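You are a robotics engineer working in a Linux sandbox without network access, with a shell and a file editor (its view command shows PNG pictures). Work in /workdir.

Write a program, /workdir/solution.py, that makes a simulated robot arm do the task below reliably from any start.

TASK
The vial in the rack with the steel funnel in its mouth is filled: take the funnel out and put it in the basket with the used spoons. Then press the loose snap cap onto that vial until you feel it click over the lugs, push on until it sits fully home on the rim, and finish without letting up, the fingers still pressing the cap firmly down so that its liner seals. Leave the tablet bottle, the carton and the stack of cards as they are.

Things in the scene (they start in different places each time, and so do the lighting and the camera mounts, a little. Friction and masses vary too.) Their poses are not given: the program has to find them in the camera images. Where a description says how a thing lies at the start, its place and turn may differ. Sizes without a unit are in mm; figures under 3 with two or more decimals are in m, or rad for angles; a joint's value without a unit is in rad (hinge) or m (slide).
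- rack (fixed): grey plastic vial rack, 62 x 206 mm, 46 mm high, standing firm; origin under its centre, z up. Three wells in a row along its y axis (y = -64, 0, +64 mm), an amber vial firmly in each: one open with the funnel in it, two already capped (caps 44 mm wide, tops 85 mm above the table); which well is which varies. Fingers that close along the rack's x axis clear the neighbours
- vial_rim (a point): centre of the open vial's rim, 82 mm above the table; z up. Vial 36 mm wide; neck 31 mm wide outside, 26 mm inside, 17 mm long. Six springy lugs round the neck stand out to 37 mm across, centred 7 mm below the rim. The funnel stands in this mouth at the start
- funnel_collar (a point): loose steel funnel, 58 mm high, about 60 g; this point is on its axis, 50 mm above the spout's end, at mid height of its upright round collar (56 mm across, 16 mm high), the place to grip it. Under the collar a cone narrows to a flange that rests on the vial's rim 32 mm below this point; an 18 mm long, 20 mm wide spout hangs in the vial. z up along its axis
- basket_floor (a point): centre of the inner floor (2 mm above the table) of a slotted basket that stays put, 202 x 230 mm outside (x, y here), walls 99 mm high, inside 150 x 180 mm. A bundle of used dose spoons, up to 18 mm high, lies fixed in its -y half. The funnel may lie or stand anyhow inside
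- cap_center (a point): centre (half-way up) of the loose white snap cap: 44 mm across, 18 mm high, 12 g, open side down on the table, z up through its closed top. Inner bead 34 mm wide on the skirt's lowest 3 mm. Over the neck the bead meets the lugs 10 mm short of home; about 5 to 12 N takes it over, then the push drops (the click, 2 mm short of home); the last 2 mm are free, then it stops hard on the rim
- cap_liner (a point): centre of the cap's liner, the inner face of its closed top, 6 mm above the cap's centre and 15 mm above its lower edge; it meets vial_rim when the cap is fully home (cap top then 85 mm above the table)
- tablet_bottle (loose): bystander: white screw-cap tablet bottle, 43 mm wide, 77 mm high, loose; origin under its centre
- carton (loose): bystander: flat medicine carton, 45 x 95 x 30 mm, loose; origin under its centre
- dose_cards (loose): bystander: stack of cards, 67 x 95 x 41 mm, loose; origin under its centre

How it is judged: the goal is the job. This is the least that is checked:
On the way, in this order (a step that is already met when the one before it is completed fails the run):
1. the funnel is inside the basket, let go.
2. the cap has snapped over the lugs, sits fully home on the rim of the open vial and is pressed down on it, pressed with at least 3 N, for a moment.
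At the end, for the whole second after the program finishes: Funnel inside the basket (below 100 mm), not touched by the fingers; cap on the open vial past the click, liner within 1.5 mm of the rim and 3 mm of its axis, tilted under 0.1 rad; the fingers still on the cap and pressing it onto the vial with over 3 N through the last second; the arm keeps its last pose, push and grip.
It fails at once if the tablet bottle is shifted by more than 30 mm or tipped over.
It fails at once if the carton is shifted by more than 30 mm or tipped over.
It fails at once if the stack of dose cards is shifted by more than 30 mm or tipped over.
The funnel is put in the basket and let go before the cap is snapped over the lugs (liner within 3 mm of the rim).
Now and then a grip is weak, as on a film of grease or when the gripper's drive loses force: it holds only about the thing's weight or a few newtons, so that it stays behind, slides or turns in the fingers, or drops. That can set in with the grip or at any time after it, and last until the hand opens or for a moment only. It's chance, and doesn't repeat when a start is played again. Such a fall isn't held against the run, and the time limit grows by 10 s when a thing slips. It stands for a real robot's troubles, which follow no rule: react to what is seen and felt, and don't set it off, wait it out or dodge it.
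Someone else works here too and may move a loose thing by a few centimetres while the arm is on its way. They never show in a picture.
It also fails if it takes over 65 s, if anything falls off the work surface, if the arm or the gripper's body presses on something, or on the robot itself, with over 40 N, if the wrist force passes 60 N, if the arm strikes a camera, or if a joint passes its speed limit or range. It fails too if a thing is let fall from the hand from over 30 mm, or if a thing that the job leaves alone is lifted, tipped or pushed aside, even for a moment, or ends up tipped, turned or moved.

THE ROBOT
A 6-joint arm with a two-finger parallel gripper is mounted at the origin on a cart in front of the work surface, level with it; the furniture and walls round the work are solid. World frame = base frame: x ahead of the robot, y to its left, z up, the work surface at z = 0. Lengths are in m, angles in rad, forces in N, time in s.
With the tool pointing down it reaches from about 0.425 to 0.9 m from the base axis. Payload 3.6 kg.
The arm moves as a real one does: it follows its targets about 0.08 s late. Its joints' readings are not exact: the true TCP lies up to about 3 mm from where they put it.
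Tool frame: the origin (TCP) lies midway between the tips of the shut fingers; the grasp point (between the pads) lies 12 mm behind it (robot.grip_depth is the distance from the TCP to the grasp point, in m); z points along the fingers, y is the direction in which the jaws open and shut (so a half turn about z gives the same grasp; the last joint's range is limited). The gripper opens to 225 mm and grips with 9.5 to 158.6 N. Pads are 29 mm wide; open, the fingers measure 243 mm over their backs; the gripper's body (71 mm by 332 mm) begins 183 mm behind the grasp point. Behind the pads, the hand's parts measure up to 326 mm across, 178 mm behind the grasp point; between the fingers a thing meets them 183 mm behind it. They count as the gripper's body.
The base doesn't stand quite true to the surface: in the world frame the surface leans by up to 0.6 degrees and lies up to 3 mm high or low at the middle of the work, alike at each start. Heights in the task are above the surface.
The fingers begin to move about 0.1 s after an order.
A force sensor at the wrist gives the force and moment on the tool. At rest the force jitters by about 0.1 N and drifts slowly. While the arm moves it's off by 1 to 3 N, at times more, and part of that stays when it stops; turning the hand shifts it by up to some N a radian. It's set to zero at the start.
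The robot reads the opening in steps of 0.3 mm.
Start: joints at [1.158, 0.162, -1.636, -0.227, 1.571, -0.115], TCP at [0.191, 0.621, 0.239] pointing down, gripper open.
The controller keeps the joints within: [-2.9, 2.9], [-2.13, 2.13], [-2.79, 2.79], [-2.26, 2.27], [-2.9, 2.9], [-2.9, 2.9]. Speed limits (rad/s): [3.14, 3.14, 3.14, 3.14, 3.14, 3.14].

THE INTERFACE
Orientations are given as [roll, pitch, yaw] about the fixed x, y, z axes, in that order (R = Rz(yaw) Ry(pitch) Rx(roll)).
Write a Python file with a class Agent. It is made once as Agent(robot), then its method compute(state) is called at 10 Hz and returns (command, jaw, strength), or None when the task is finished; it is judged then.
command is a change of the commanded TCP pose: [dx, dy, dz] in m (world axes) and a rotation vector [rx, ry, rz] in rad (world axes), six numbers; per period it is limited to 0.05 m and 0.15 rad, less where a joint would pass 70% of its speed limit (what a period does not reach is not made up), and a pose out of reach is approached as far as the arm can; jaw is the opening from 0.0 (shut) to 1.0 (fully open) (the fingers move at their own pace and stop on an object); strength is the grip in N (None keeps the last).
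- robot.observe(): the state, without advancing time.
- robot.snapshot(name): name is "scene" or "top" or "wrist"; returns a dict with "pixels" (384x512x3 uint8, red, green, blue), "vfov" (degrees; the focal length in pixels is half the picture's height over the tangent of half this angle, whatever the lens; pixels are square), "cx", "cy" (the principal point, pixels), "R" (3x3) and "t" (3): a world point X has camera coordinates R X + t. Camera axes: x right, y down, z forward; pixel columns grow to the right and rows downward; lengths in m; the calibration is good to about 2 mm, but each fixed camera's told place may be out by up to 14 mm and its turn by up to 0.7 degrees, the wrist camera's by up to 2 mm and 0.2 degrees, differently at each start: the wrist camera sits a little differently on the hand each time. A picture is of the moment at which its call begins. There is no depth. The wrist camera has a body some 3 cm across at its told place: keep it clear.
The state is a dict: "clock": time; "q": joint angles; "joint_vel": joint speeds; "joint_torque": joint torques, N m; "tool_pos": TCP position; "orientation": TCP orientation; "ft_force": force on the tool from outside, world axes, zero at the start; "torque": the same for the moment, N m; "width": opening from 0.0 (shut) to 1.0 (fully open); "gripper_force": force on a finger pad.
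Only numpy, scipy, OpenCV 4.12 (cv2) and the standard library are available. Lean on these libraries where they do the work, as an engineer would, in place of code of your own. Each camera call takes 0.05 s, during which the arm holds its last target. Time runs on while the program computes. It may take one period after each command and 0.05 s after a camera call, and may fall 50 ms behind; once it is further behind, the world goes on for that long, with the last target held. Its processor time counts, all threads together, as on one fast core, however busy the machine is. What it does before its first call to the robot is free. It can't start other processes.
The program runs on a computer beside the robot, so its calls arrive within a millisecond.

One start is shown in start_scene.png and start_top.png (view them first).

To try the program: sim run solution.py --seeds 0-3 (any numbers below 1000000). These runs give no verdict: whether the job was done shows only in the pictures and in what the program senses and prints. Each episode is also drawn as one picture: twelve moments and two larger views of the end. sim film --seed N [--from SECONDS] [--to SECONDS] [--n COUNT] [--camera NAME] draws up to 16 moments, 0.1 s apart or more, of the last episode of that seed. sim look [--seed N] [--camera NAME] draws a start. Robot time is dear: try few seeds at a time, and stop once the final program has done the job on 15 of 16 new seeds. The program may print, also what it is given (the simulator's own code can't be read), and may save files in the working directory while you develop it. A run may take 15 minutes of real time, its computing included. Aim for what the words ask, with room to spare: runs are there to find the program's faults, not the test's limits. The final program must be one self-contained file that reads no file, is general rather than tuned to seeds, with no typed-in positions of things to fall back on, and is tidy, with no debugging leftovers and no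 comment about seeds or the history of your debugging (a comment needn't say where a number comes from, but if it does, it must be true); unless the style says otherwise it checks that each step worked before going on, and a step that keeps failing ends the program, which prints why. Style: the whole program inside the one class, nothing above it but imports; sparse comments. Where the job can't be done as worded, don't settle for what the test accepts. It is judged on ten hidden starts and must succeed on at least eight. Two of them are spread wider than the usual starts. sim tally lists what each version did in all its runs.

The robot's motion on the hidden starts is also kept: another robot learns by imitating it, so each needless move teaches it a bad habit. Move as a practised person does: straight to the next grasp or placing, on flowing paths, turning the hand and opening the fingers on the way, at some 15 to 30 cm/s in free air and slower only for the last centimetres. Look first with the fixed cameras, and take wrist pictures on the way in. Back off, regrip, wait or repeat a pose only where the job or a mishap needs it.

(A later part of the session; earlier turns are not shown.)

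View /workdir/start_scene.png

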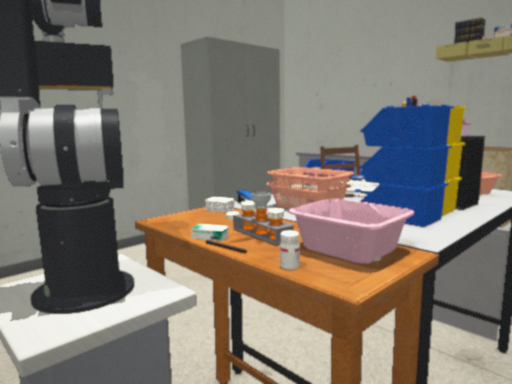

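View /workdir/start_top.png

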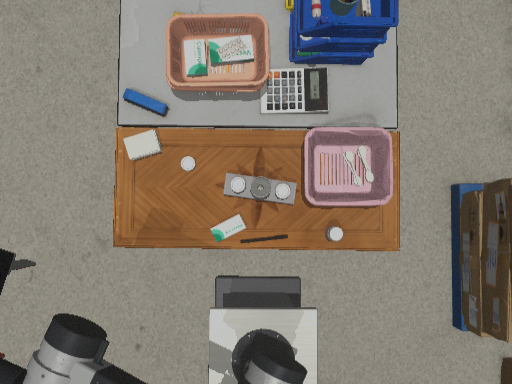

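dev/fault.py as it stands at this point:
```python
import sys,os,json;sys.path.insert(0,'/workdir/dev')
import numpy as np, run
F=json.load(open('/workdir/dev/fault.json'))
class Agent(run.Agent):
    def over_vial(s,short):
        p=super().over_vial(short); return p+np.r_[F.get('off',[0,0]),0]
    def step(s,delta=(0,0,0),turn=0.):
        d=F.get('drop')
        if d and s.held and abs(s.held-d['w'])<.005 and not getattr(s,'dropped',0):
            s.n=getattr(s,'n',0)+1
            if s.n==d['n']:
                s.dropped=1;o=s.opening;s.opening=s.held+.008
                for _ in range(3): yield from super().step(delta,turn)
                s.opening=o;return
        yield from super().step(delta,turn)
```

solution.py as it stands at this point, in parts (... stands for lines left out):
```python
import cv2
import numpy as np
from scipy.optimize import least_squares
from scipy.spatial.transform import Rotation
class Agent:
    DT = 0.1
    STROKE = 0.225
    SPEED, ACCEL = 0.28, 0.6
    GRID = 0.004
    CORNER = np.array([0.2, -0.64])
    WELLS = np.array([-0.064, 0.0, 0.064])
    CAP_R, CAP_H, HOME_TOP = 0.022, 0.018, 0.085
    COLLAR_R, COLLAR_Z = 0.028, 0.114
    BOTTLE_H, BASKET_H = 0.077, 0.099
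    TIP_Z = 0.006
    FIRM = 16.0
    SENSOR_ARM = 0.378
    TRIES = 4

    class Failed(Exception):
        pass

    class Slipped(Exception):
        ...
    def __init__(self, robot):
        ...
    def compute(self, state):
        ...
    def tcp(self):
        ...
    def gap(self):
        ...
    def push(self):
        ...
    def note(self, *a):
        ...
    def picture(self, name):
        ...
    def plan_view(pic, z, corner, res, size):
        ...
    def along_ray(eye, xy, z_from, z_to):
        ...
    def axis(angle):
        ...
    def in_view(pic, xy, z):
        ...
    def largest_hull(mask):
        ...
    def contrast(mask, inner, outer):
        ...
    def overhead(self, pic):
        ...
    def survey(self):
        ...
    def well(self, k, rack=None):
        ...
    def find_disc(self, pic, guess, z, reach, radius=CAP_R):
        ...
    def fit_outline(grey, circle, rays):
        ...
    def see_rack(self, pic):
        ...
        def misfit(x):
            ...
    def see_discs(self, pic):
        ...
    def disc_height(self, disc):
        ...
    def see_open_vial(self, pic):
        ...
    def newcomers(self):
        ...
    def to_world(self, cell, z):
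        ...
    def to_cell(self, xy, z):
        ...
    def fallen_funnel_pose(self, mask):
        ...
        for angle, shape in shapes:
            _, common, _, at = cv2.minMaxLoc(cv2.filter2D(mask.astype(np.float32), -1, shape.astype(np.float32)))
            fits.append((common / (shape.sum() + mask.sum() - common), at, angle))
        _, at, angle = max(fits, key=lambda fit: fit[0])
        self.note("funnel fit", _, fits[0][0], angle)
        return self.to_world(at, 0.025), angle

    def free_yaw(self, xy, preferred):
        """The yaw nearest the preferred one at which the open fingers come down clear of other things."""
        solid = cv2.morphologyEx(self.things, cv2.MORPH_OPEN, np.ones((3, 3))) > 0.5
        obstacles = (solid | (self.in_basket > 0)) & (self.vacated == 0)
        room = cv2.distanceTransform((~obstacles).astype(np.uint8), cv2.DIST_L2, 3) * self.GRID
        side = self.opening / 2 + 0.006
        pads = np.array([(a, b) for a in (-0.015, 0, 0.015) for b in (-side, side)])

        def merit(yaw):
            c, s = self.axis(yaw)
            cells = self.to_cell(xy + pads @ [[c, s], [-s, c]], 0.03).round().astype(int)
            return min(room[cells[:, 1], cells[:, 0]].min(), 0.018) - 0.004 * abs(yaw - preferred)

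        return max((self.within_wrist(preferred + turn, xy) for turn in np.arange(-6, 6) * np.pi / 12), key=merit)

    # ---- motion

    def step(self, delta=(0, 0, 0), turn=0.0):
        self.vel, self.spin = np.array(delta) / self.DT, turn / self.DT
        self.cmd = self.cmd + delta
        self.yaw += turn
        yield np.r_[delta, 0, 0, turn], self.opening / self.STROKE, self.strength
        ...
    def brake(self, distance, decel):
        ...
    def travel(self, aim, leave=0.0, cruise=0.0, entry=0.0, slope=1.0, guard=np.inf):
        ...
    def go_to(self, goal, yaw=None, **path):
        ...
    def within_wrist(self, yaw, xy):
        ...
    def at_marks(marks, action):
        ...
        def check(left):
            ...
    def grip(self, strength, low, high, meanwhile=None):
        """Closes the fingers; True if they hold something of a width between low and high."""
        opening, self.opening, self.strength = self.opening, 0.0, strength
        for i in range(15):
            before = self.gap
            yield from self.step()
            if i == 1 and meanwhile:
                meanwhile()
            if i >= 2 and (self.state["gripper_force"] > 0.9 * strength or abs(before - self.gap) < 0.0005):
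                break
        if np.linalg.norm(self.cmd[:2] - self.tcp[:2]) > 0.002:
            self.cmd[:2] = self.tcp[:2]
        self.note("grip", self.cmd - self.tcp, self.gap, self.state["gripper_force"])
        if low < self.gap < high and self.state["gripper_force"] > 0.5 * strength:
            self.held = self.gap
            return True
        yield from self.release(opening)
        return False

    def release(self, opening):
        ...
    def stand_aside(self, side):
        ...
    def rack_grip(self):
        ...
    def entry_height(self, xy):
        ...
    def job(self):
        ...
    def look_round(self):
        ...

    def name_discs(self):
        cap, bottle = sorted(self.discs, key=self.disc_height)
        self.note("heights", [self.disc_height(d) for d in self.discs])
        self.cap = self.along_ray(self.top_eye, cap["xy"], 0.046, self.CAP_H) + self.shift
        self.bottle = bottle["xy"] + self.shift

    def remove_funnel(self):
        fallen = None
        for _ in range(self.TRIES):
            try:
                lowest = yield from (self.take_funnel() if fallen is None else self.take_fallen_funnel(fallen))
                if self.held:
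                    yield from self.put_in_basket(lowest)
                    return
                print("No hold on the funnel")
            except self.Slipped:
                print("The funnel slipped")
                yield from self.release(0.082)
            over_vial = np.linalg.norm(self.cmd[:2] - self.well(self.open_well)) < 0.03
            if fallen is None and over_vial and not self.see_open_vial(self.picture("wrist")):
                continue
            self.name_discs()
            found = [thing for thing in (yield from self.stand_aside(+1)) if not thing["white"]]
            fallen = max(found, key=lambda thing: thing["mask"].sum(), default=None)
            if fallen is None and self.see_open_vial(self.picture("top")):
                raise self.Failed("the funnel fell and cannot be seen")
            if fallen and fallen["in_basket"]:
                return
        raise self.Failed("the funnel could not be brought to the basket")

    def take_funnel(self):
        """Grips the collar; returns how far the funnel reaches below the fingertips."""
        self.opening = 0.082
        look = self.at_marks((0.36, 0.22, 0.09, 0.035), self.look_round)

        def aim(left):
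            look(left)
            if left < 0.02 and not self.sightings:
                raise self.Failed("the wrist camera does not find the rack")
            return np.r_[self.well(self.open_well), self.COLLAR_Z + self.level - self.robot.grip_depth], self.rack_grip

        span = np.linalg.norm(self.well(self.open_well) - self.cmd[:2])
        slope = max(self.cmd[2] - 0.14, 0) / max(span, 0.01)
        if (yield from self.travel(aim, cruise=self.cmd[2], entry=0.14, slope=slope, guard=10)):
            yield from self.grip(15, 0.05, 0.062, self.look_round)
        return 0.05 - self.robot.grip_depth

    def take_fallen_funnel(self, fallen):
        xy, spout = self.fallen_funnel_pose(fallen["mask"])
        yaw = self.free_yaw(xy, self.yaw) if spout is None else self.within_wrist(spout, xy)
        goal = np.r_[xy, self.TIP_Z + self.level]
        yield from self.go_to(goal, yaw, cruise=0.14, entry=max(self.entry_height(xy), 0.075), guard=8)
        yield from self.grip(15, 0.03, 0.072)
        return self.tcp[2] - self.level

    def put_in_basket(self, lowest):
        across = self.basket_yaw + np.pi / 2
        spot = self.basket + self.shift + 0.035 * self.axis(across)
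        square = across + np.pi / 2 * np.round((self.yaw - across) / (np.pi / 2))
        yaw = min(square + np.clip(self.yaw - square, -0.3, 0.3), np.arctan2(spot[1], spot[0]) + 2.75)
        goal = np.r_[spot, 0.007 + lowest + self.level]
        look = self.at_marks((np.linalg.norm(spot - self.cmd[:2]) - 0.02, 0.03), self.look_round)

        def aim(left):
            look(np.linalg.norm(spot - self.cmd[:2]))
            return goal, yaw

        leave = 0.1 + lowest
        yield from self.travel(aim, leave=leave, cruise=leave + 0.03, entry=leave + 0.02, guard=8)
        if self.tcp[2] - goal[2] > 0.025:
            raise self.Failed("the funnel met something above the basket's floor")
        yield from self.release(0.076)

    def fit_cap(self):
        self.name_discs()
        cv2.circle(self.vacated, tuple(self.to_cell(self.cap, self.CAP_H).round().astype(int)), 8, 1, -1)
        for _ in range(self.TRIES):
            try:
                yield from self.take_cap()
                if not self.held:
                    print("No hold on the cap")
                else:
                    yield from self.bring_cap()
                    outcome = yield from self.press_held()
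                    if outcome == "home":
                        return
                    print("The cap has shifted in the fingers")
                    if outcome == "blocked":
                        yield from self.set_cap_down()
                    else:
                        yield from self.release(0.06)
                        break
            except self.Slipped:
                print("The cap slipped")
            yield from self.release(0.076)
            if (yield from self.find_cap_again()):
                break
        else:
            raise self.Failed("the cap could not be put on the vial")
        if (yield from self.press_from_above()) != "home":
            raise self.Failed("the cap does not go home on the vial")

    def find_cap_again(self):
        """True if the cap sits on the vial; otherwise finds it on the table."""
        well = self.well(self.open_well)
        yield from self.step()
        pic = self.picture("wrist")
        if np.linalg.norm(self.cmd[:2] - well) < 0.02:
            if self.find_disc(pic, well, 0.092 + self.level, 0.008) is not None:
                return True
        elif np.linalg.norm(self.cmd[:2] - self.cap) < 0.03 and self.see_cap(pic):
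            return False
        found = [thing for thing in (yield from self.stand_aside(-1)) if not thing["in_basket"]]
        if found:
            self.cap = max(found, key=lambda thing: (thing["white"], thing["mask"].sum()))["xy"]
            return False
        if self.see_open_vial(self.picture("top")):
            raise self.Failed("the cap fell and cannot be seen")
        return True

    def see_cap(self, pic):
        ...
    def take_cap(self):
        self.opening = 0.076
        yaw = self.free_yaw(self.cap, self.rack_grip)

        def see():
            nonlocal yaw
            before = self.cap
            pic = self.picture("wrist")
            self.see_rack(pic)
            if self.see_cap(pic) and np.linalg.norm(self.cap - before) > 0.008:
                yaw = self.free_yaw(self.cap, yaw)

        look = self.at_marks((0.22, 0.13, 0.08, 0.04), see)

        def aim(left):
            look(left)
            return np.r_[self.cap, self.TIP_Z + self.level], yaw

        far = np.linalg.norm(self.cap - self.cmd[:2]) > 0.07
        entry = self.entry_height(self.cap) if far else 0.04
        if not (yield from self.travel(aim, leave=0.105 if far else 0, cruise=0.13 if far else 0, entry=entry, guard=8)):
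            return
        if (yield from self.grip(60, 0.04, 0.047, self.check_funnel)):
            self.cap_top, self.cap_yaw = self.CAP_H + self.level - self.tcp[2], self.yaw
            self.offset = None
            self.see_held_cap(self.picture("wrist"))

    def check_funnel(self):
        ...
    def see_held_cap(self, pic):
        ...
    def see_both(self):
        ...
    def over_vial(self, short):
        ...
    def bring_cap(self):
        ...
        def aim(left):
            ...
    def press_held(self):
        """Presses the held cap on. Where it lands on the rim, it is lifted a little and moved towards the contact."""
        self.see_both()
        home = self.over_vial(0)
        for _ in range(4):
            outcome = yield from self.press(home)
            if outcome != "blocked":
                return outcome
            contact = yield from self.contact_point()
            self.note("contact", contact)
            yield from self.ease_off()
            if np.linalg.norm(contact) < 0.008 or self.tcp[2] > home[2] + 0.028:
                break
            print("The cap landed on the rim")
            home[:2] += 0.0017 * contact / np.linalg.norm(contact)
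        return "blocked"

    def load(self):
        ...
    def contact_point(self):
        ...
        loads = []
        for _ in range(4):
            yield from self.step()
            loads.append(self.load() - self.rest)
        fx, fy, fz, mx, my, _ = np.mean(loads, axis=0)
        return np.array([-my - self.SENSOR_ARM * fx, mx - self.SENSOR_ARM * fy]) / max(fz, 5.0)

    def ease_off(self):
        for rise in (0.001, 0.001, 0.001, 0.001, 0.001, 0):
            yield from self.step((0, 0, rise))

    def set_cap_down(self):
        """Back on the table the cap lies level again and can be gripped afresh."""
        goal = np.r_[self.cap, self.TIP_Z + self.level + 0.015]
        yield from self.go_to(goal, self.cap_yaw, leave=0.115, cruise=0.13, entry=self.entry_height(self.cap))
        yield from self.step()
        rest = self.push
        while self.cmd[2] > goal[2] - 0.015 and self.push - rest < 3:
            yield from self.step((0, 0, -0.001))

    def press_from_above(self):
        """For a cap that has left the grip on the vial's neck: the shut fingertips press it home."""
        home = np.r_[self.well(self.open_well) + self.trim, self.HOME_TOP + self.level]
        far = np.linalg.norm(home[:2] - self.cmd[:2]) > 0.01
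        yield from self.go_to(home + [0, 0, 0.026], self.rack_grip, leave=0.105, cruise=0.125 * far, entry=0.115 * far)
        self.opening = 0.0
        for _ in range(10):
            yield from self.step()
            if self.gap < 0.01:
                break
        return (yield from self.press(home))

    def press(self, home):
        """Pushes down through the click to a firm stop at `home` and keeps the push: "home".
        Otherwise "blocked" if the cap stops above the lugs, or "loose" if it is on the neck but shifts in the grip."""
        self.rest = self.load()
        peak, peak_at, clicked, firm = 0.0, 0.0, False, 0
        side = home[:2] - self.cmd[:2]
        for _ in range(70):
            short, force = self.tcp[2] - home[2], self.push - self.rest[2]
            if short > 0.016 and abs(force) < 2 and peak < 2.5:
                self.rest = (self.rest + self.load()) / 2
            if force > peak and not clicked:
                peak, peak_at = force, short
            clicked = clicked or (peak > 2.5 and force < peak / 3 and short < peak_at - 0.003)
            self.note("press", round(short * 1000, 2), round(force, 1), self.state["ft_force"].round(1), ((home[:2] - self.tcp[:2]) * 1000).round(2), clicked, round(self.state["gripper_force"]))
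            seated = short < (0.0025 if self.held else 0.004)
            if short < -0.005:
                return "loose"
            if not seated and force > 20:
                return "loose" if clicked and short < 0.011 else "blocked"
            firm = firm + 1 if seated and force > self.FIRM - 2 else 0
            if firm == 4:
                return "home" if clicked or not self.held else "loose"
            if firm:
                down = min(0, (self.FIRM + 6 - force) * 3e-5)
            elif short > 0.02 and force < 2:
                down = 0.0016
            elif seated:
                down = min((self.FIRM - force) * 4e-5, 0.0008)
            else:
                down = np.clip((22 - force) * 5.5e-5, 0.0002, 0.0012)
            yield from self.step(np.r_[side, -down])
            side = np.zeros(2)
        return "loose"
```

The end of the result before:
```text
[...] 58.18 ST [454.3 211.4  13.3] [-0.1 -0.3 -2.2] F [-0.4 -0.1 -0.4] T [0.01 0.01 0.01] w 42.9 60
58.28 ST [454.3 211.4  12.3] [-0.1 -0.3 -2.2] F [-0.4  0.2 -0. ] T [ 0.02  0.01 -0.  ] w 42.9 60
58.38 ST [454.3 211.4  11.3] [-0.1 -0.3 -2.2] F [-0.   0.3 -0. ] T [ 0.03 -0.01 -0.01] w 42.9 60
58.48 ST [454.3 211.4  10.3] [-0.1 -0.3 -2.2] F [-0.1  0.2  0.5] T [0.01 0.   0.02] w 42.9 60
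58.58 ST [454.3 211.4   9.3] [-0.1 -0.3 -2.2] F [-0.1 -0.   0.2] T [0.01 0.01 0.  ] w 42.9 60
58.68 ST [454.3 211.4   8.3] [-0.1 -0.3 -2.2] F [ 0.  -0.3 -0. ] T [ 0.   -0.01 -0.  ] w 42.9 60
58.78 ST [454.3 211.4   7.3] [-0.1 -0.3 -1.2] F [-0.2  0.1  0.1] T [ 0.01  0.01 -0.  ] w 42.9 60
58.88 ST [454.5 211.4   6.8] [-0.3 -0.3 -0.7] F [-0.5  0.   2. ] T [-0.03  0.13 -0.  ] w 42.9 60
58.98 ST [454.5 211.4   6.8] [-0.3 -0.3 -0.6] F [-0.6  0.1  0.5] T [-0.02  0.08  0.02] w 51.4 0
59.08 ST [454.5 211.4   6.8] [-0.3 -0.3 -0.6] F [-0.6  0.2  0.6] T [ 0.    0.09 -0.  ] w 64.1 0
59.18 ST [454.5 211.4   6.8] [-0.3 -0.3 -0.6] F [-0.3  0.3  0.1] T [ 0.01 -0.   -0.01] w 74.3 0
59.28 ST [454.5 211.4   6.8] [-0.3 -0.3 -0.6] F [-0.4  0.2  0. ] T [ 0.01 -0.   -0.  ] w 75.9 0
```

```bash
cd /workdir; python3 - <<'E'
s=open('/workdir/solution.py').read()
a=s.index("    def ease_off"); b=s.index("    def set_cap_down")
s=s[:a]+s[b:]
s=s.replace('''        home = self.over_vial(0)
        for _ in range(4):''','''        home = self.over_vial(0)
        self.rest = self.load()
        for _ in range(3):''')
s=s.replace('''            yield from self.ease_off()
            if np.linalg.norm(contact) < 0.008 or self.tcp[2] > home[2] + 0.028:
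                break
            print("The cap landed on the rim")
            home[:2] += 0.0017 * contact / np.linalg.norm(contact)
''','''            if np.linalg.norm(contact) < 0.006 or self.tcp[2] > home[2] + 0.025:
                break
            print("The cap landed on the rim")
            home[:2] += 0.0022 * contact / np.linalg.norm(contact)
            yield from self.go_to(np.r_[home[:2], self.tcp[2] + 0.016], leave=self.tcp[2] + 0.006)
            for _ in range(2):
                yield from self.step()
''')
s=s.replace('''        self.rest = self.load()
        peak,''','''        peak,''').replace('''                break
        return (yield from self.press(home))''','''                break
        self.rest = self.load()
        return (yield from self.press(home))''')
s=s.replace("if not seated and force > 20:","if (not seated and force > 20) or self.push > 35:").replace("SENSOR_ARM = 0.378","SENSOR_ARM = 0.37")
open('/workdir/solution.py','w').write(s)
E
echo '{"off":[0.004,0.001]}' > dev/fault.json; sim run dev/fault.py --seeds 7; grep -E "contact|press" dev/r_76726.txt | awk '$2=="contact"||$4>3'
echo '{"drop":{"w":0.0555,"n":9}}' > dev/fault.json; sim run dev/fault.py --seeds 1-4
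```

```text
seed 7: ran (22.07 s, 0.07 s of it while the program computed)
  peaks (forces smoothed over 0.04 s; joint_speed as a share of its limit): {'wrist_N': 24.92, 'joint_speed': 0.29}
  printed:
    key 76726
    The cap landed on the rim
    The cap landed on the rim
seed 7 drawn, picture: /workdir/pics/film_33_7.png
1 run
13.87 press 15.12 8.3 [-2.3 -0.1  8.3] [-0.39 -0.48] False 60
13.97 press 15.11 14.1 [-2.5 -0.4 14.1] [-1.46 -0.62] False 60
14.07 press 15.08 18.5 [-3.9 -0.6 18.5] [-2.09 -0.71] False 60
14.17 press 15.04 22.4 [-6.2 -1.  22.5] [-2.35 -0.75] False 60
14.57 contact [-0.01192923 -0.00137922]
16.47 press 14.99 11.1 [-2.3 -0.7 11. ] [-0.75 -0.19] False 60
16.57 press 15.02 16.7 [-2.5 -0.2 16.6] [-1.8  -0.33] False 60
16.67 press 15.03 20.5 [-4.9 -0.7 20.4] [-2.31 -0.41] False 60
17.07 contact [-0.01896534  0.00742209]
19.37 press 9.96 7.3 [-2.7  0.2  7.1] [-0.46 -0.25] False 60
19.47 press 9.35 12.0 [-5.1 -0.5 11.9] [-0.83 -0.29] False 60
19.57 press 8.61 8.3 [-3.6 -1.4  8.2] [-0.79 -0.26] False 60
19.67 press 7.7 3.7 [-2.5 -2.2  3.5] [-0.52 -0.2 ] False 60
20.47 press 0.14 15.4 [-9.  -4.2 15.2] [-0.62 -0.2 ] True 60
20.57 press 0.12 20.6 [-12.7  -5.9  20.4] [-0.79 -0.2 ] True 60
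20.67 press 0.11 20.9 [-12.7  -5.7  20.7] [-0.78 -0.2 ] True 60
20.77 press 0.11 21.0 [-12.8  -5.8  20.8] [-0.79 -0.21] True 60
seed 1: ran (24.69 s, 0.24 s of it while the program computed)
  peaks (forces smoothed over 0.04 s; joint_speed as a share of its limit): {'wrist_N': 19.83, 'joint_speed': 0.5}
  printed:
    key 48429
    The funnel slipped
seed 2: stopped at 16.71 s: the force at the wrist passed 60 N (16.71 s, 0.57 s of it while the program computed)
  peaks (forces smoothed over 0.04 s; joint_speed as a share of its limit): {'wrist_N': 61.22, 'joint_speed': 0.24}; upsets: ['cap was moved 19 mm at 7.8 s']
  printed:
    key 40113
    The funnel slipped
    The funnel slipped
seed 3: ran (26.09 s, 0.24 s of it while the program computed)
  peaks (forces smoothed over 0.04 s; joint_speed as a share of its limit): {'wrist_N': 17.71, 'joint_speed': 0.34}; upsets: ['cap was moved 25 mm at 1.0 s']
  printed:
    key 18281
    The funnel slipped
seed 4: ran (24.7 s, 0.35 s of it while the program computed)
  peaks (forces smoothed over 0.04 s; joint_speed as a share of its limit): {'wrist_N': 18.72, 'joint_speed': 0.3}
  printed:
    key 89223
    The funnel slipped
seed 1 drawn, picture: /workdir/pics/film_37_1.png
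seed 2 drawn, picture: /workdir/pics/film_37_2.png
seed 3 drawn, picture: /workdir/pics/film_37_3.png
seed 4 drawn, picture: /workdir/pics/film_37_4.png
4 run
```

```bash
cd /workdir/dev; for k in 48429 18281 89223 40113; do echo == $k; grep -E " new|funnel|grip|top" live_$k.txt; done; grep ST live_40113.txt | awk '$1>9.5'; cd ..; sim film --seed 2 --from 4.8 --to 16.7 --n 16 --camera top
```

View /workdir/pics/film_37_2.png

```text
== 48429
0.00 PIC 0 top [0.1906 0.6211 0.238 ] 0.0
3.97 grip [-0.0006443   0.0007145  -0.00068264] 0.05595181446233211 15.08650668494932
7.92 PIC 7 top [0.4794 0.2577 0.1599] 0.014
7.92 new 172 [0.48  0.003] 123.5 173.0 False
8.27 PIC 8 top [0.48   0.26   0.1604] 0.0
8.27 new 172 [0.48  0.003] 123.5 173.0 False
8.27 funnel fit 0.9273743016759777 0.7853403141361257 0.17453292519943295
11.29 grip [-0.0008329  -0.00033763 -0.00095227] 0.05660622164902605 15.000695491219176
18.59 PIC 15 top [0.4613 0.2737 0.0106] 0.0
18.59 new 180 [ 0.543 -0.244] 124.0 173.0 True
18.59 new 47 [0.667 0.367] 79.0 173.0 False
18.59 funnel seen True
18.84 grip [-0.00019849 -0.00067072 -0.00076568] 0.042209263541759315 60.00897103724128
== 18281
0.00 PIC 0 top [0.1906 0.6211 0.238 ] 0.0
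4.35 grip [-0.00031624 -0.00021259 -0.00059566] 0.05627901805567908 15.016562893761147
8.40 PIC 7 top [0.4787 0.2578 0.1599] 0.012
8.40 new 166 [ 0.504 -0.042] 131.0 201.0 False
8.75 PIC 8 top [0.4799 0.26   0.1603] 0.0
8.75 new 166 [ 0.504 -0.042] 130.5 201.0 False
8.75 funnel fit 0.9090909090909091 0.8010752688172043 0.3490658503988659
11.89 grip [-0.00057736 -0.00021951 -0.00086043] 0.056933425242373034 14.557039151331992
19.09 PIC 15 top [0.4269 0.3873 0.0064] 0.0
19.09 new 145 [ 0.49  -0.192] 135.0 201.0 True
19.09 funnel seen True
19.34 grip [-2.98794389e-05 -6.66169387e-04 -7.23693322e-04] 0.042863670728453256 60.00292693002848
== 89223
0.00 PIC 0 top [0.1906 0.6211 0.238 ] 0.0
4.07 grip [-0.00044813 -0.00029349 -0.00070539] 0.05660622164902605 14.997796371961865
8.12 PIC 7 top [0.4797 0.258  0.1599] 0.015
8.12 new 148 [ 0.565 -0.097] 131.0 186.0 False
8.47 PIC 8 top [0.48   0.2601 0.1604] 0.0
8.47 new 148 [ 0.565 -0.097] 131.0 186.0 False
8.47 funnel fit 0.8647058823529412 0.8647058823529412 None
11.80 grip [-0.00055995 -0.00010008 -0.00075404] 0.05627901805567908 15.001448533398616
18.30 PIC 15 top [0.4482 0.2017 0.0061] 0.0
18.30 new 65 [ 0.544 -0.206] 126.0 186.0 True
18.30 funnel seen True
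18.55 grip [-0.0001902  -0.00077174 -0.0007305 ] 0.042863670728453256 60.00519873188029
== 40113
0.00 PIC 0 top [0.1906 0.6211 0.238 ] 0.0
4.09 grip [-0.00052     0.00040791 -0.00072956] 0.05529740727563817 14.569624474283884
8.29 PIC 8 top [0.4803 0.259  0.1604] 0.006
8.29 new 170 [ 0.575 -0.026] 95.0 196.0 False
8.64 PIC 9 top [0.4801 0.2601 0.1605] 0.0
8.64 new 170 [ 0.575 -0.026] 94.5 196.0 False
8.64 funnel fit 0.9162011173184358 0.7564766839378239 3.3161255787892263
11.28 grip [0.         0.         0.00169229] 0.0719847905363337 11.78615432640072
14.18 PIC 10 top [0.4796 0.2654 0.1651] 0.0
14.18 new 170 [ 0.575 -0.026] 95.0 196.0 False
14.53 PIC 11 top [0.4788 0.2651 0.1612] 0.0
14.53 new 170 [ 0.575 -0.026] 97.0 196.0 False
14.53 funnel fit 0.9162011173184358 0.7564766839378239 3.3161255787892263
9.57 ST [516.9 175.8 144.1] [ 12.9 -48.7  -4.1] F [ 2.2 -2.1 -1.1] T [ 0.03 -0.02  0.  ] w 82.1 0
9.68 ST [524.9 149.  142.7] [ 14.7 -48.2  -2.7] F [ 1.3 -0.5  1. ] T [0.02 0.   0.01] w 82.1 0
9.78 ST [532.5 122.5 140.5] [ 17.  -47.9  -0.5] F [-0.6 -2.  -0.9] T [0.02 0.07 0.01] w 82.1 0
9.88 ST [542.3  96.3 140.3] [ 17.  -47.9  -0.3] F [-0.7  1.1  0.2] T [0.04 0.02 0.01] w 82.1 0
9.97 ST [552.5  70.1 140.5] [ 15.3 -44.6  -0.5] F [ 0.1 -1.1  2.2] T [ 0.03  0.   -0.  ] w 82.1 0
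10.07 ST [562.4  45.1 140.8] [ 12.4 -38.2  -0.8] F [ 0.1 -1.8  1.7] T [-0.05 -0.02  0.  ] w 82.1 0
10.18 ST [571.1  23.4 141.1] [  9.1 -30.9  -1.1] F [ 0.2 -1.3  0.5] T [-0.07 -0.01  0.01] w 82.1 0
10.28 ST [578.3   5.8 141.4] [  5.8 -23.6  -7.4] F [ 0.3 -2.3  0.2] T [-0.07  0.   -0.01] w 82.1 0
10.38 ST [582.3  -7.3 139. ] [  4.  -16.5 -16.3] F [-1.3 -1.6  1.7] T [-0.07  0.02 -0.01] w 82.1 0
10.47 ST [587.5 -16.5 133.3] [ -0.7  -8.5 -27.9] F [ 0.3 -1.   1.3] T [-0.06 -0.08 -0.01] w 82.1 0
10.57 ST [592.8 -21.7 123.4] [ -6.   -3.3 -39.9] F [ 0.9 -0.6  2. ] T [-0.1  -0.09 -0.01] w 82.1 0
10.68 ST [593.3 -22.7 104.6] [ -6.6  -2.2 -41.3] F [1.1 0.5 0.2] T [ 0.    0.02 -0.01] w 82.1 0
10.78 ST [593.4 -23.4  83.3] [0. 0. 1.] F [-3.3 -9.9 14.5] T [-4.46  0.76 -0.38] w 82.1 7
10.88 ST [594.4 -25.2  75.1] [-0.9  1.8  9.2] F [ -0.  -11.1  -2. ] T [-3.95  0.03 -0.29] w 82.1 6
10.97 ST [594.9 -24.6  81.4] [-1.5  1.2  2.9] F [ 1.1 -1.   3. ] T [-0.37  0.03 -0.04] w 82.1 1
11.07 ST [594.8 -27.2  82.5] [-1.4  3.8  1.8] F [ 12.5 -30.6 -12.5] T [-9.87 -4.03 -0.13] w 74.3 12
11.18 ST [594.8 -28.3  82.6] [-1.4  4.9  1.7] F [ 12.5 -28.8 -14.3] T [-9.47 -4.18 -0.06] w 72.0 12
11.28 ST [594.8 -28.3  82.6] [0.  0.  3.2] F [ 12.5 -28.5 -14.1] T [-9.46 -4.18 -0.07] w 72.0 12
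11.38 ST [594.6 -28.3  82.8] [ 0.2 -0.   7.5] F [ 11.  -29.7 -14.2] T [-9.59 -3.59 -0.14] w 71.7 12
11.47 ST [593.5 -28.1  84.3] [ 1.2 -0.2 16.5] F [  6.8 -29.7 -17.4] T [-9.68 -2.24 -0.25] w 71.3 12
11.57 ST [591.8 -28.2  89.1] [ 2.9 -0.1 28.2] F [  2.1 -30.6 -19.8] T [-9.92 -0.34 -0.43] w 68.7 13
11.68 ST [592.  -26.1 101.1] [ 2.8 -2.2 23.7] F [-2.   1.2 -3.7] T [ 0.27  0.15 -0.02] w 55.0 0
11.78 ST [595.2 -23.6 117. ] [-0.4 -4.7  7.8] F [ 0.7 -0.   3.8] T [ 0.04 -0.08  0.01] w 28.1 0
11.88 ST [594.9 -23.5 123.2] [-0.1 -4.8  1.6] F [ 0.3 -0.7  2.3] T [-0.    0.01  0.01] w 36.3 0
11.97 ST [593.9 -23.4 123.6] [ 0.8 -4.9  1.1] F [-0.1 -0.3  0.3] T [0.02 0.04 0.  ] w 49.4 0
12.07 ST [593.7 -23.3 124.1] [ 1.1 -5.   0.7] F [-0.1 -0.4  0.1] T [0.01 0.06 0.  ] w 62.8 0
12.18 ST [593.5 -23.3 124.6] [ 1.2 -5.   1.7] F [-0.1 -0.3  0.1] T [0.02 0.03 0.02] w 76.2 0
12.28 ST [593.3 -23.2 125.2] [ 1.5 -5.   5.6] F [-0.1 -0.6 -0.3] T [0.04 0.03 0.  ] w 81.1 0
12.38 ST [593.3 -22.9 127.8] [-0.7  0.3 13.5] F [-0.2  0.1 -0.8] T [ 0.04  0.04 -0.  ] w 81.8 0
12.47 ST [592.5 -21.4 134.2] [-4.3  9.9 18.3] F [ 0.1 -2.6 -1.2] T [-0.13 -0.01 -0.04] w 82.1 0
12.57 ST [590.  -14.4 145.3] [-8.6 19.5 14. ] F [ 1.6 -1.4 -0.9] T [-0.11 -0.05 -0.01] w 82.1 0
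12.68 ST [585.5  -1.6 155.7] [-12.9  29.1   4.3] F [ 0.  -1.5  2.1] T [-0.12 -0.02 -0.01] w 82.1 0
12.78 ST [581.8  16.5 164.2] [-19.6  37.   -4.2] F [ 3.5 -0.1  3.9] T [-0.12 -0.22 -0.01] w 82.1 0
12.88 ST [574.4  39.9 166.9] [-22.5  39.6  -6.9] F [0.1 2.1 2.7] T [-0.06 -0.03  0.  ] w 82.1 0
12.97 ST [563.8  66.1 166.6] [-22.2  39.4  -6.6] F [ 0.9 -1.  -0. ] T [0.04 0.06 0.  ] w 82.1 0
13.07 ST [553.2  92.4 166.5] [-22.   39.1  -6.5] F [ 0.6 -0.1  0.3] T [ 0.03  0.03 -0.01] w 82.1 0
13.18 ST [542.8 118.7 166.4] [-22.   38.8  -6.4] F [ 0.5 -0.6 -0.3] T [ 0.02  0.05 -0.  ] w 82.1 0
13.28 ST [532.4 145.  166.4] [-22.   38.5  -6.4] F [0.6 2.5 0.5] T [ 0.02  0.04 -0.01] w 82.1 0
13.38 ST [522.  171.3 166.4] [-20.9  35.5  -6.4] F [ 1.6 -0.3 -1.5] T [ 0.01  0.05 -0.  ] w 82.1 0
13.47 ST [512.  196.6 166.4] [-18.4  29.3  -6.4] F [1.3 0.1 0.4] T [ 0.06  0.07 -0.01] w 82.1 0
13.57 ST [502.8 218.8 166.4] [-15.2  22.1  -6.4] F [-0.7  0.1 -1.1] T [0.1  0.06 0.01] w 82.1 0
13.68 ST [494.7 236.5 166.4] [-11.4  15.1  -6.4] F [ 0.3  0.  -0.5] T [ 0.08  0.07 -0.  ] w 82.1 0
13.78 ST [488.1 249.9 166.4] [-7.4  8.2 -6.4] F [0.2 0.7 0.8] T [0.07 0.1  0.  ] w 82.1 0
13.88 ST [483.3 259.1 166.4] [-3.3  0.9 -6.4] F [0.2 1.  0.8] T [ 0.15 -0.01  0.01] w 82.1 0
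13.97 ST [480.5 264.  165.7] [-0.5 -4.  -5.7] F [-0.5  1.1  0.7] T [0.09 0.09 0.01] w 82.1 0
14.07 ST [479.7 265.4 165.5] [ 0.3 -5.4 -5.5] F [0.4 0.2 0.4] T [0.04 0.08 0.02] w 82.1 0
14.18 ST [479.6 265.4 165.1] [ 0.4 -5.4 -5.1] F [ 0.3 -0.   1. ] T [-0.01  0.04  0.  ] w 82.1 0
14.32 ST [479.1 265.2 162.9] [ 0.9 -5.2 -2.9] F [ 0.4  0.4 -0.2] T [-0.    0.03  0.  ] w 82.1 0
14.43 ST [478.9 265.1 161.9] [ 1.1 -5.1 -1.9] F [ 0.3 -0.2  0.3] T [ 0.   -0.01  0.01] w 82.1 0
14.53 ST [478.8 265.1 161.2] [ 1.7 -6.5 -2.7] F [-0.2  0.1 -0.1] T [0.01 0.02 0.01] w 82.1 0
14.97 ST [478.6 265.  160.3] [  3.7 -11.2  -6.9] F [-0.5 -0.2  0.7] T [0.01 0.01 0.04] w 82.1 0
15.07 ST [480.9 264.9 160. ] [  5.3 -21.5 -16.1] F [-0.2  0.8  3.3] T [ 0.17 -0.02  0.02] w 82.1 0
15.17 ST [484.2 259.5 154.7] [  8.1 -32.1 -14.7] F [-1.   2.3  1.2] T [0.16 0.06 0.02] w 82.1 0
15.27 ST [488.1 247.4 146.7] [ 12.3 -41.7  -6.7] F [-2.4  1.4 -1.5] T [0.13 0.11 0.01] w 82.1 0
15.37 ST [494.8 229.7 143.4] [ 15.4 -50.2  -3.4] F [-1.7  2.9  1.4] T [0.13 0.07 0.01] w 82.1 0
15.47 ST [503.4 206.7 142. ] [ 16.6 -53.5  -2. ] F [-1.   0.4  0.5] T [0.11 0.04 0.01] w 82.1 0
15.57 ST [513.1 180.6 141.8] [ 16.7 -53.5  -1.8] F [-0.2  0.7  1.2] T [ 0.03 -0.   -0.01] w 82.1 0
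15.67 ST [521.6 154.  141.2] [ 18.1 -53.2  -1.2] F [1.6 1.5 0.8] T [ 0.03 -0.05 -0.  ] w 82.1 0
15.77 ST [528.9 127.5 138.9] [ 20.6 -52.9   1.1] F [-0.3  2.   1.5] T [0.01 0.07 0.  ] w 82.1 0
15.87 ST [538.5 101.4 138.6] [ 20.8 -53.1   1.4] F [-0.4  0.3  1.3] T [ 0.02 -0.03  0.  ] w 82.1 0
15.97 ST [548.7  75.4 138.7] [ 19.2 -49.9   1.3] F [ 1.6 -1.5  0.2] T [ 0.03 -0.01  0.01] w 82.1 0
16.07 ST [558.6  50.4 139. ] [ 16.3 -43.5   1. ] F [1.5 0.5 0. ] T [-0.05 -0.02  0.  ] w 82.1 0
16.17 ST [567.2  28.8 139.3] [ 13.  -36.4   0.7] F [-1.2 -0.7 -0.8] T [-0.09 -0.04 -0.01] w 82.1 0
16.27 ST [574.4  11.4 139.6] [  9.7 -29.1  -5.6] F [ 0.5 -1.   0.5] T [-0.07 -0.02 -0.01] w 82.1 0
16.37 ST [578.5  -1.7 137.3] [  7.8 -22.1 -14.6] F [ 0.2 -1.4  2.5] T [-0.07  0.   -0.01] w 82.1 0
16.47 ST [583.9 -10.9 131.7] [  2.9 -14.1 -26.3] F [ 1.4 -2.7  1.4] T [-0.07 -0.19 -0.02] w 82.1 0
16.57 ST [589.1 -16.  121.6] [ -2.3  -9.  -38.2] F [ 1.3 -3.1  3.1] T [-0.1  -0.11 -0.03] w 82.1 0
16.67 ST [589.6 -17.1 102.9] [ -2.9  -7.9 -39.5] F [-0.3  0.  -0.3] T [-0.01 -0.01 -0.02] w 82.1 0
picture: /workdir/pics/part_0_2.png
```

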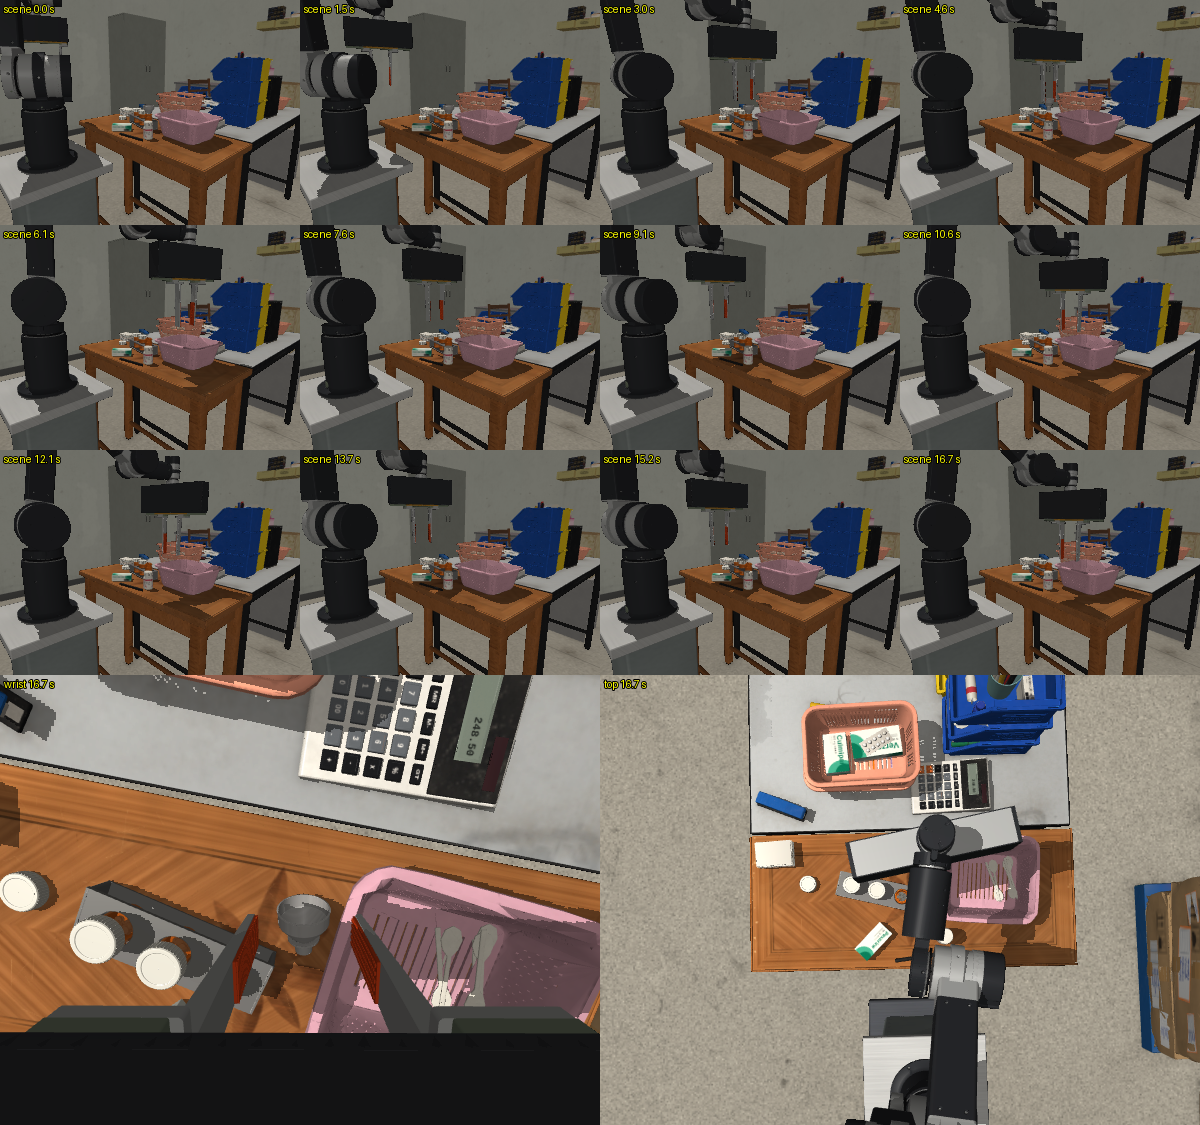

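```bash
cd /workdir; python3 - <<'E'
s=open('/workdir/solution.py').read()
a=s.index("    def free_yaw"); b=s.index("    # ---- motion")
s=s[:a]+'''    def clearest(self, grasps):
        """Of the grasps (xy, yaw, opening, cost), the cheapest at which the open fingers come down clear of things."""
        solid = cv2.morphologyEx(self.things, cv2.MORPH_OPEN, np.ones((3, 3))) > 0.5
        obstacles = (solid & (self.vacated == 0)) | (self.in_basket > 0)
        room = cv2.distanceTransform((~obstacles).astype(np.uint8), cv2.DIST_L2, 3) * self.GRID

        def clearance(xy, yaw, opening):
            c, s = self.axis(yaw)
            pads = np.array([(a, b * (opening / 2 + 0.006)) for a in (-0.015, 0, 0.015) for b in (-1, 1)])
            cells = self.to_cell(xy + pads @ [[c, s], [-s, c]], 0.05).round().astype(int)
            return min(room[cells[:, 1], cells[:, 0]].min(), 0.018)

        xy, yaw, opening, _ = max(grasps, key=lambda grasp: clearance(*grasp[:3]) - 0.004 * grasp[3])
        if clearance(xy, yaw, opening) < 0.006:
            raise self.Failed("there is no room for the fingers")
        self.opening = opening
        return xy, self.within_wrist(yaw, xy)

    def round_grasps(self, xy, preferred, openings):
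        return [(xy, preferred + turn, opening, abs(turn) + i)
                for turn in np.arange(-6, 6) * np.pi / 12 for i, opening in enumerate(openings)]

'''+s[b:]
a=s.index("    def remove_funnel"); b=s.index("    def take_funnel")
s=s[:a]+'''    def remove_funnel(self, lost=False):
        for _ in range(self.TRIES):
            fallen = None
            if lost:
                self.name_discs()
                found = [thing for thing in (yield from self.stand_aside(+1)) if thing["in_basket"] or not thing["white"]]
                fallen = max(found, key=lambda thing: thing["mask"].sum(), default=None)
                if fallen and fallen["in_basket"]:
                    self.funnel_seen = True
                    return
                if not fallen and self.see_open_vial(self.picture("top")):
                    raise self.Failed("the funnel cannot be seen anywhere")
            try:
                lowest = yield from (self.take_fallen_funnel(fallen) if fallen else self.take_funnel())
                if self.held:
                    yield from self.put_in_basket(lowest)
                    return
                print("No hold on the funnel")
            except self.Slipped:
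                print("The funnel slipped")
                yield from self.release(0.082)
            near_vial = np.linalg.norm(self.cmd[:2] - self.well(self.open_well)) < 0.06
            lost = bool(fallen) or not near_vial or self.see_open_vial(self.picture("wrist"))
        raise self.Failed("the funnel could not be brought to the basket")

'''+s[b:]
a=s.index("    def take_fallen_funnel"); b=s.index("    def put_in_basket")
s=s[:a]+'''    def take_fallen_funnel(self, fallen):
        xy, spout = self.fallen_funnel_pose(fallen["mask"])
        if spout is None:
            grasps = self.round_grasps(xy, self.yaw, (0.082, 0.072))
        else:
            grasps = [(xy, spout + turn, 0.08, 2 * abs(turn)) for turn in (0, -0.25, 0.25, -0.5, 0.5)]
            grasps += [(xy + 0.016 * self.axis(spout), spout + np.pi / 2 + turn, 0.092, 1.5 + abs(turn))
                       for turn in (0, -0.3, 0.3)]
        xy, yaw = self.clearest(grasps)
        goal = np.r_[xy, 0.004 + self.level]
        entry = max(self.entry_height(xy), 0.075)
        if (yield from self.go_to(goal, yaw, leave=0.11, cruise=0.14, entry=entry, guard=8)):
            yield from self.grip(20, 0.03, 0.072)
        return goal[2] - self.level

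'''+s[b:]
s=s.replace('''        self.opening = 0.076
        yaw = self.free_yaw(self.cap, self.rack_grip)
''','''        _, yaw = self.clearest(self.round_grasps(self.cap, self.rack_grip, (0.076, 0.062)))
''').replace("yaw = self.free_yaw(self.cap, yaw)","_, yaw = self.clearest(self.round_grasps(self.cap, yaw, (0.076, 0.062)))")
s=s.replace('''                yield from self.take_cap()
                if not self.held:''','''                yield from self.take_cap()
                if self.held and not self.funnel_seen:
                    print("The funnel is not seen in the basket")
                    yield from self.release(0.076)
                    yield from self.remove_funnel(lost=True)
                    continue
                if not self.held:''')
s=s.replace("np.linalg.norm(self.cmd[:2] - self.cap) < 0.03 and","np.linalg.norm(self.cmd[:2] - self.cap) < 0.08 and")
s=s.replace("if np.linalg.norm(self.cmd[:2] - self.tcp[:2]) > 0.002:","if np.linalg.norm(self.cmd[:2] - self.tcp[:2]) > 0.002 and np.linalg.norm(self.state[\"ft_force\"]) < 4:")
s=s.replace('''        if (yield from self.travel(aim, cruise=self.cmd[2], entry=0.14, slope=slope, guard=10)):''','''        leave = 0.135 if span > 0.01 else 0
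        if (yield from self.travel(aim, leave=leave, cruise=self.cmd[2], entry=0.14, slope=slope, guard=10)):''')
s=s.replace('''            self.cmd[:2] = self.tcp[:2]
''','''            self.cmd[:2] = self.tcp[:2]
''')
open('/workdir/solution.py','w').write(s)
E
echo '{"drop":{"w":0.0555,"n":9}}' > dev/fault.json; sim run dev/fault.py --seeds 2
echo '{"drop":{"w":0.0555,"n":2}}' > dev/fault.json; sim run dev/fault.py --seeds 13
echo '{"drop":{"w":0.0555,"n":6}}' > dev/fault.json; sim run dev/fault.py --seeds 14-15
echo '{"drop":{"w":0.043,"n":2}}' > dev/fault.json; sim run dev/fault.py --seeds 16
echo '{"drop":{"w":0.043,"n":9}}' > dev/fault.json; sim run dev/fault.py --seeds 17-19
```

```text
seed 2: ran (24.85 s, 0.15 s of it while the program computed)
  peaks (forces smoothed over 0.04 s; joint_speed as a share of its limit): {'wrist_N': 22.03, 'joint_speed': 0.24}; upsets: ['cap was moved 19 mm at 7.7 s']
  printed:
    key 40113
    The funnel slipped
seed 2 drawn, picture: /workdir/pics/film_38_2.png
1 run
seed 13: ran (19.76 s, 0.06 s of it while the program computed)
  peaks (forces smoothed over 0.04 s; joint_speed as a share of its limit): {'wrist_N': 17.82, 'joint_speed': 0.26}; upsets: ['cap was moved 32 mm at 1.8 s']
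  printed:
    key 67484
    The funnel slipped
seed 13 drawn, picture: /workdir/pics/film_39_13.png
1 run
seed 14: ran (10.04 s, 0.29 s of it while the program computed)
  peaks (forces smoothed over 0.04 s; joint_speed as a share of its limit): {'wrist_N': 7.65, 'joint_speed': 0.41}
  printed:
    key 47102
    The funnel slipped
    Stopped: there is no room for the fingers
seed 15: ran (24.81 s, 0.21 s of it while the program computed)
  peaks (forces smoothed over 0.04 s; joint_speed as a share of its limit): {'wrist_N': 25.28, 'joint_speed': 0.29}
  printed:
    key 56858
    The funnel slipped
    The funnel slipped
seed 14 drawn, picture: /workdir/pics/film_41_14.png
seed 15 drawn, picture: /workdir/pics/film_41_15.png
2 run
seed 16: ran (23.15 s, 0.05 s of it while the program computed)
  peaks (forces smoothed over 0.04 s; joint_speed as a share of its limit): {'wrist_N': 19.85, 'joint_speed': 0.27}; upsets: ['cap was moved 20 mm at 1.5 s']
  printed:
    key 06568
    The cap slipped
    The cap slipped
seed 16 drawn, picture: /workdir/pics/film_42_16.png
1 run
seed 17: ran (24.59 s, 0.09 s of it while the program computed)
  peaks (forces smoothed over 0.04 s; joint_speed as a share of its limit): {'wrist_N': 18.52, 'joint_speed': 0.28}
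  printed:
    key 57705
    The cap slipped
seed 18: ran (25.38 s, 0.08 s of it while the program computed)
  peaks (forces smoothed over 0.04 s; joint_speed as a share of its limit): {'wrist_N': 28.57, 'joint_speed': 0.3}; upsets: ['cap was moved 35 mm at 1.7 s']
  printed:
    key 37241
    The cap slipped
seed 19: ran (24.37 s, 0.07 s of it while the program computed)
  peaks (forces smoothed over 0.04 s; joint_speed as a share of its limit): {'wrist_N': 18.17, 'joint_speed': 0.29}
  printed:
    key 11700
    The cap slipped
seed 17 drawn, picture: /workdir/pics/film_45_17.png
seed 18 drawn, picture: /workdir/pics/film_45_18.png
seed 19 drawn, picture: /workdir/pics/film_45_19.png
3 run
```

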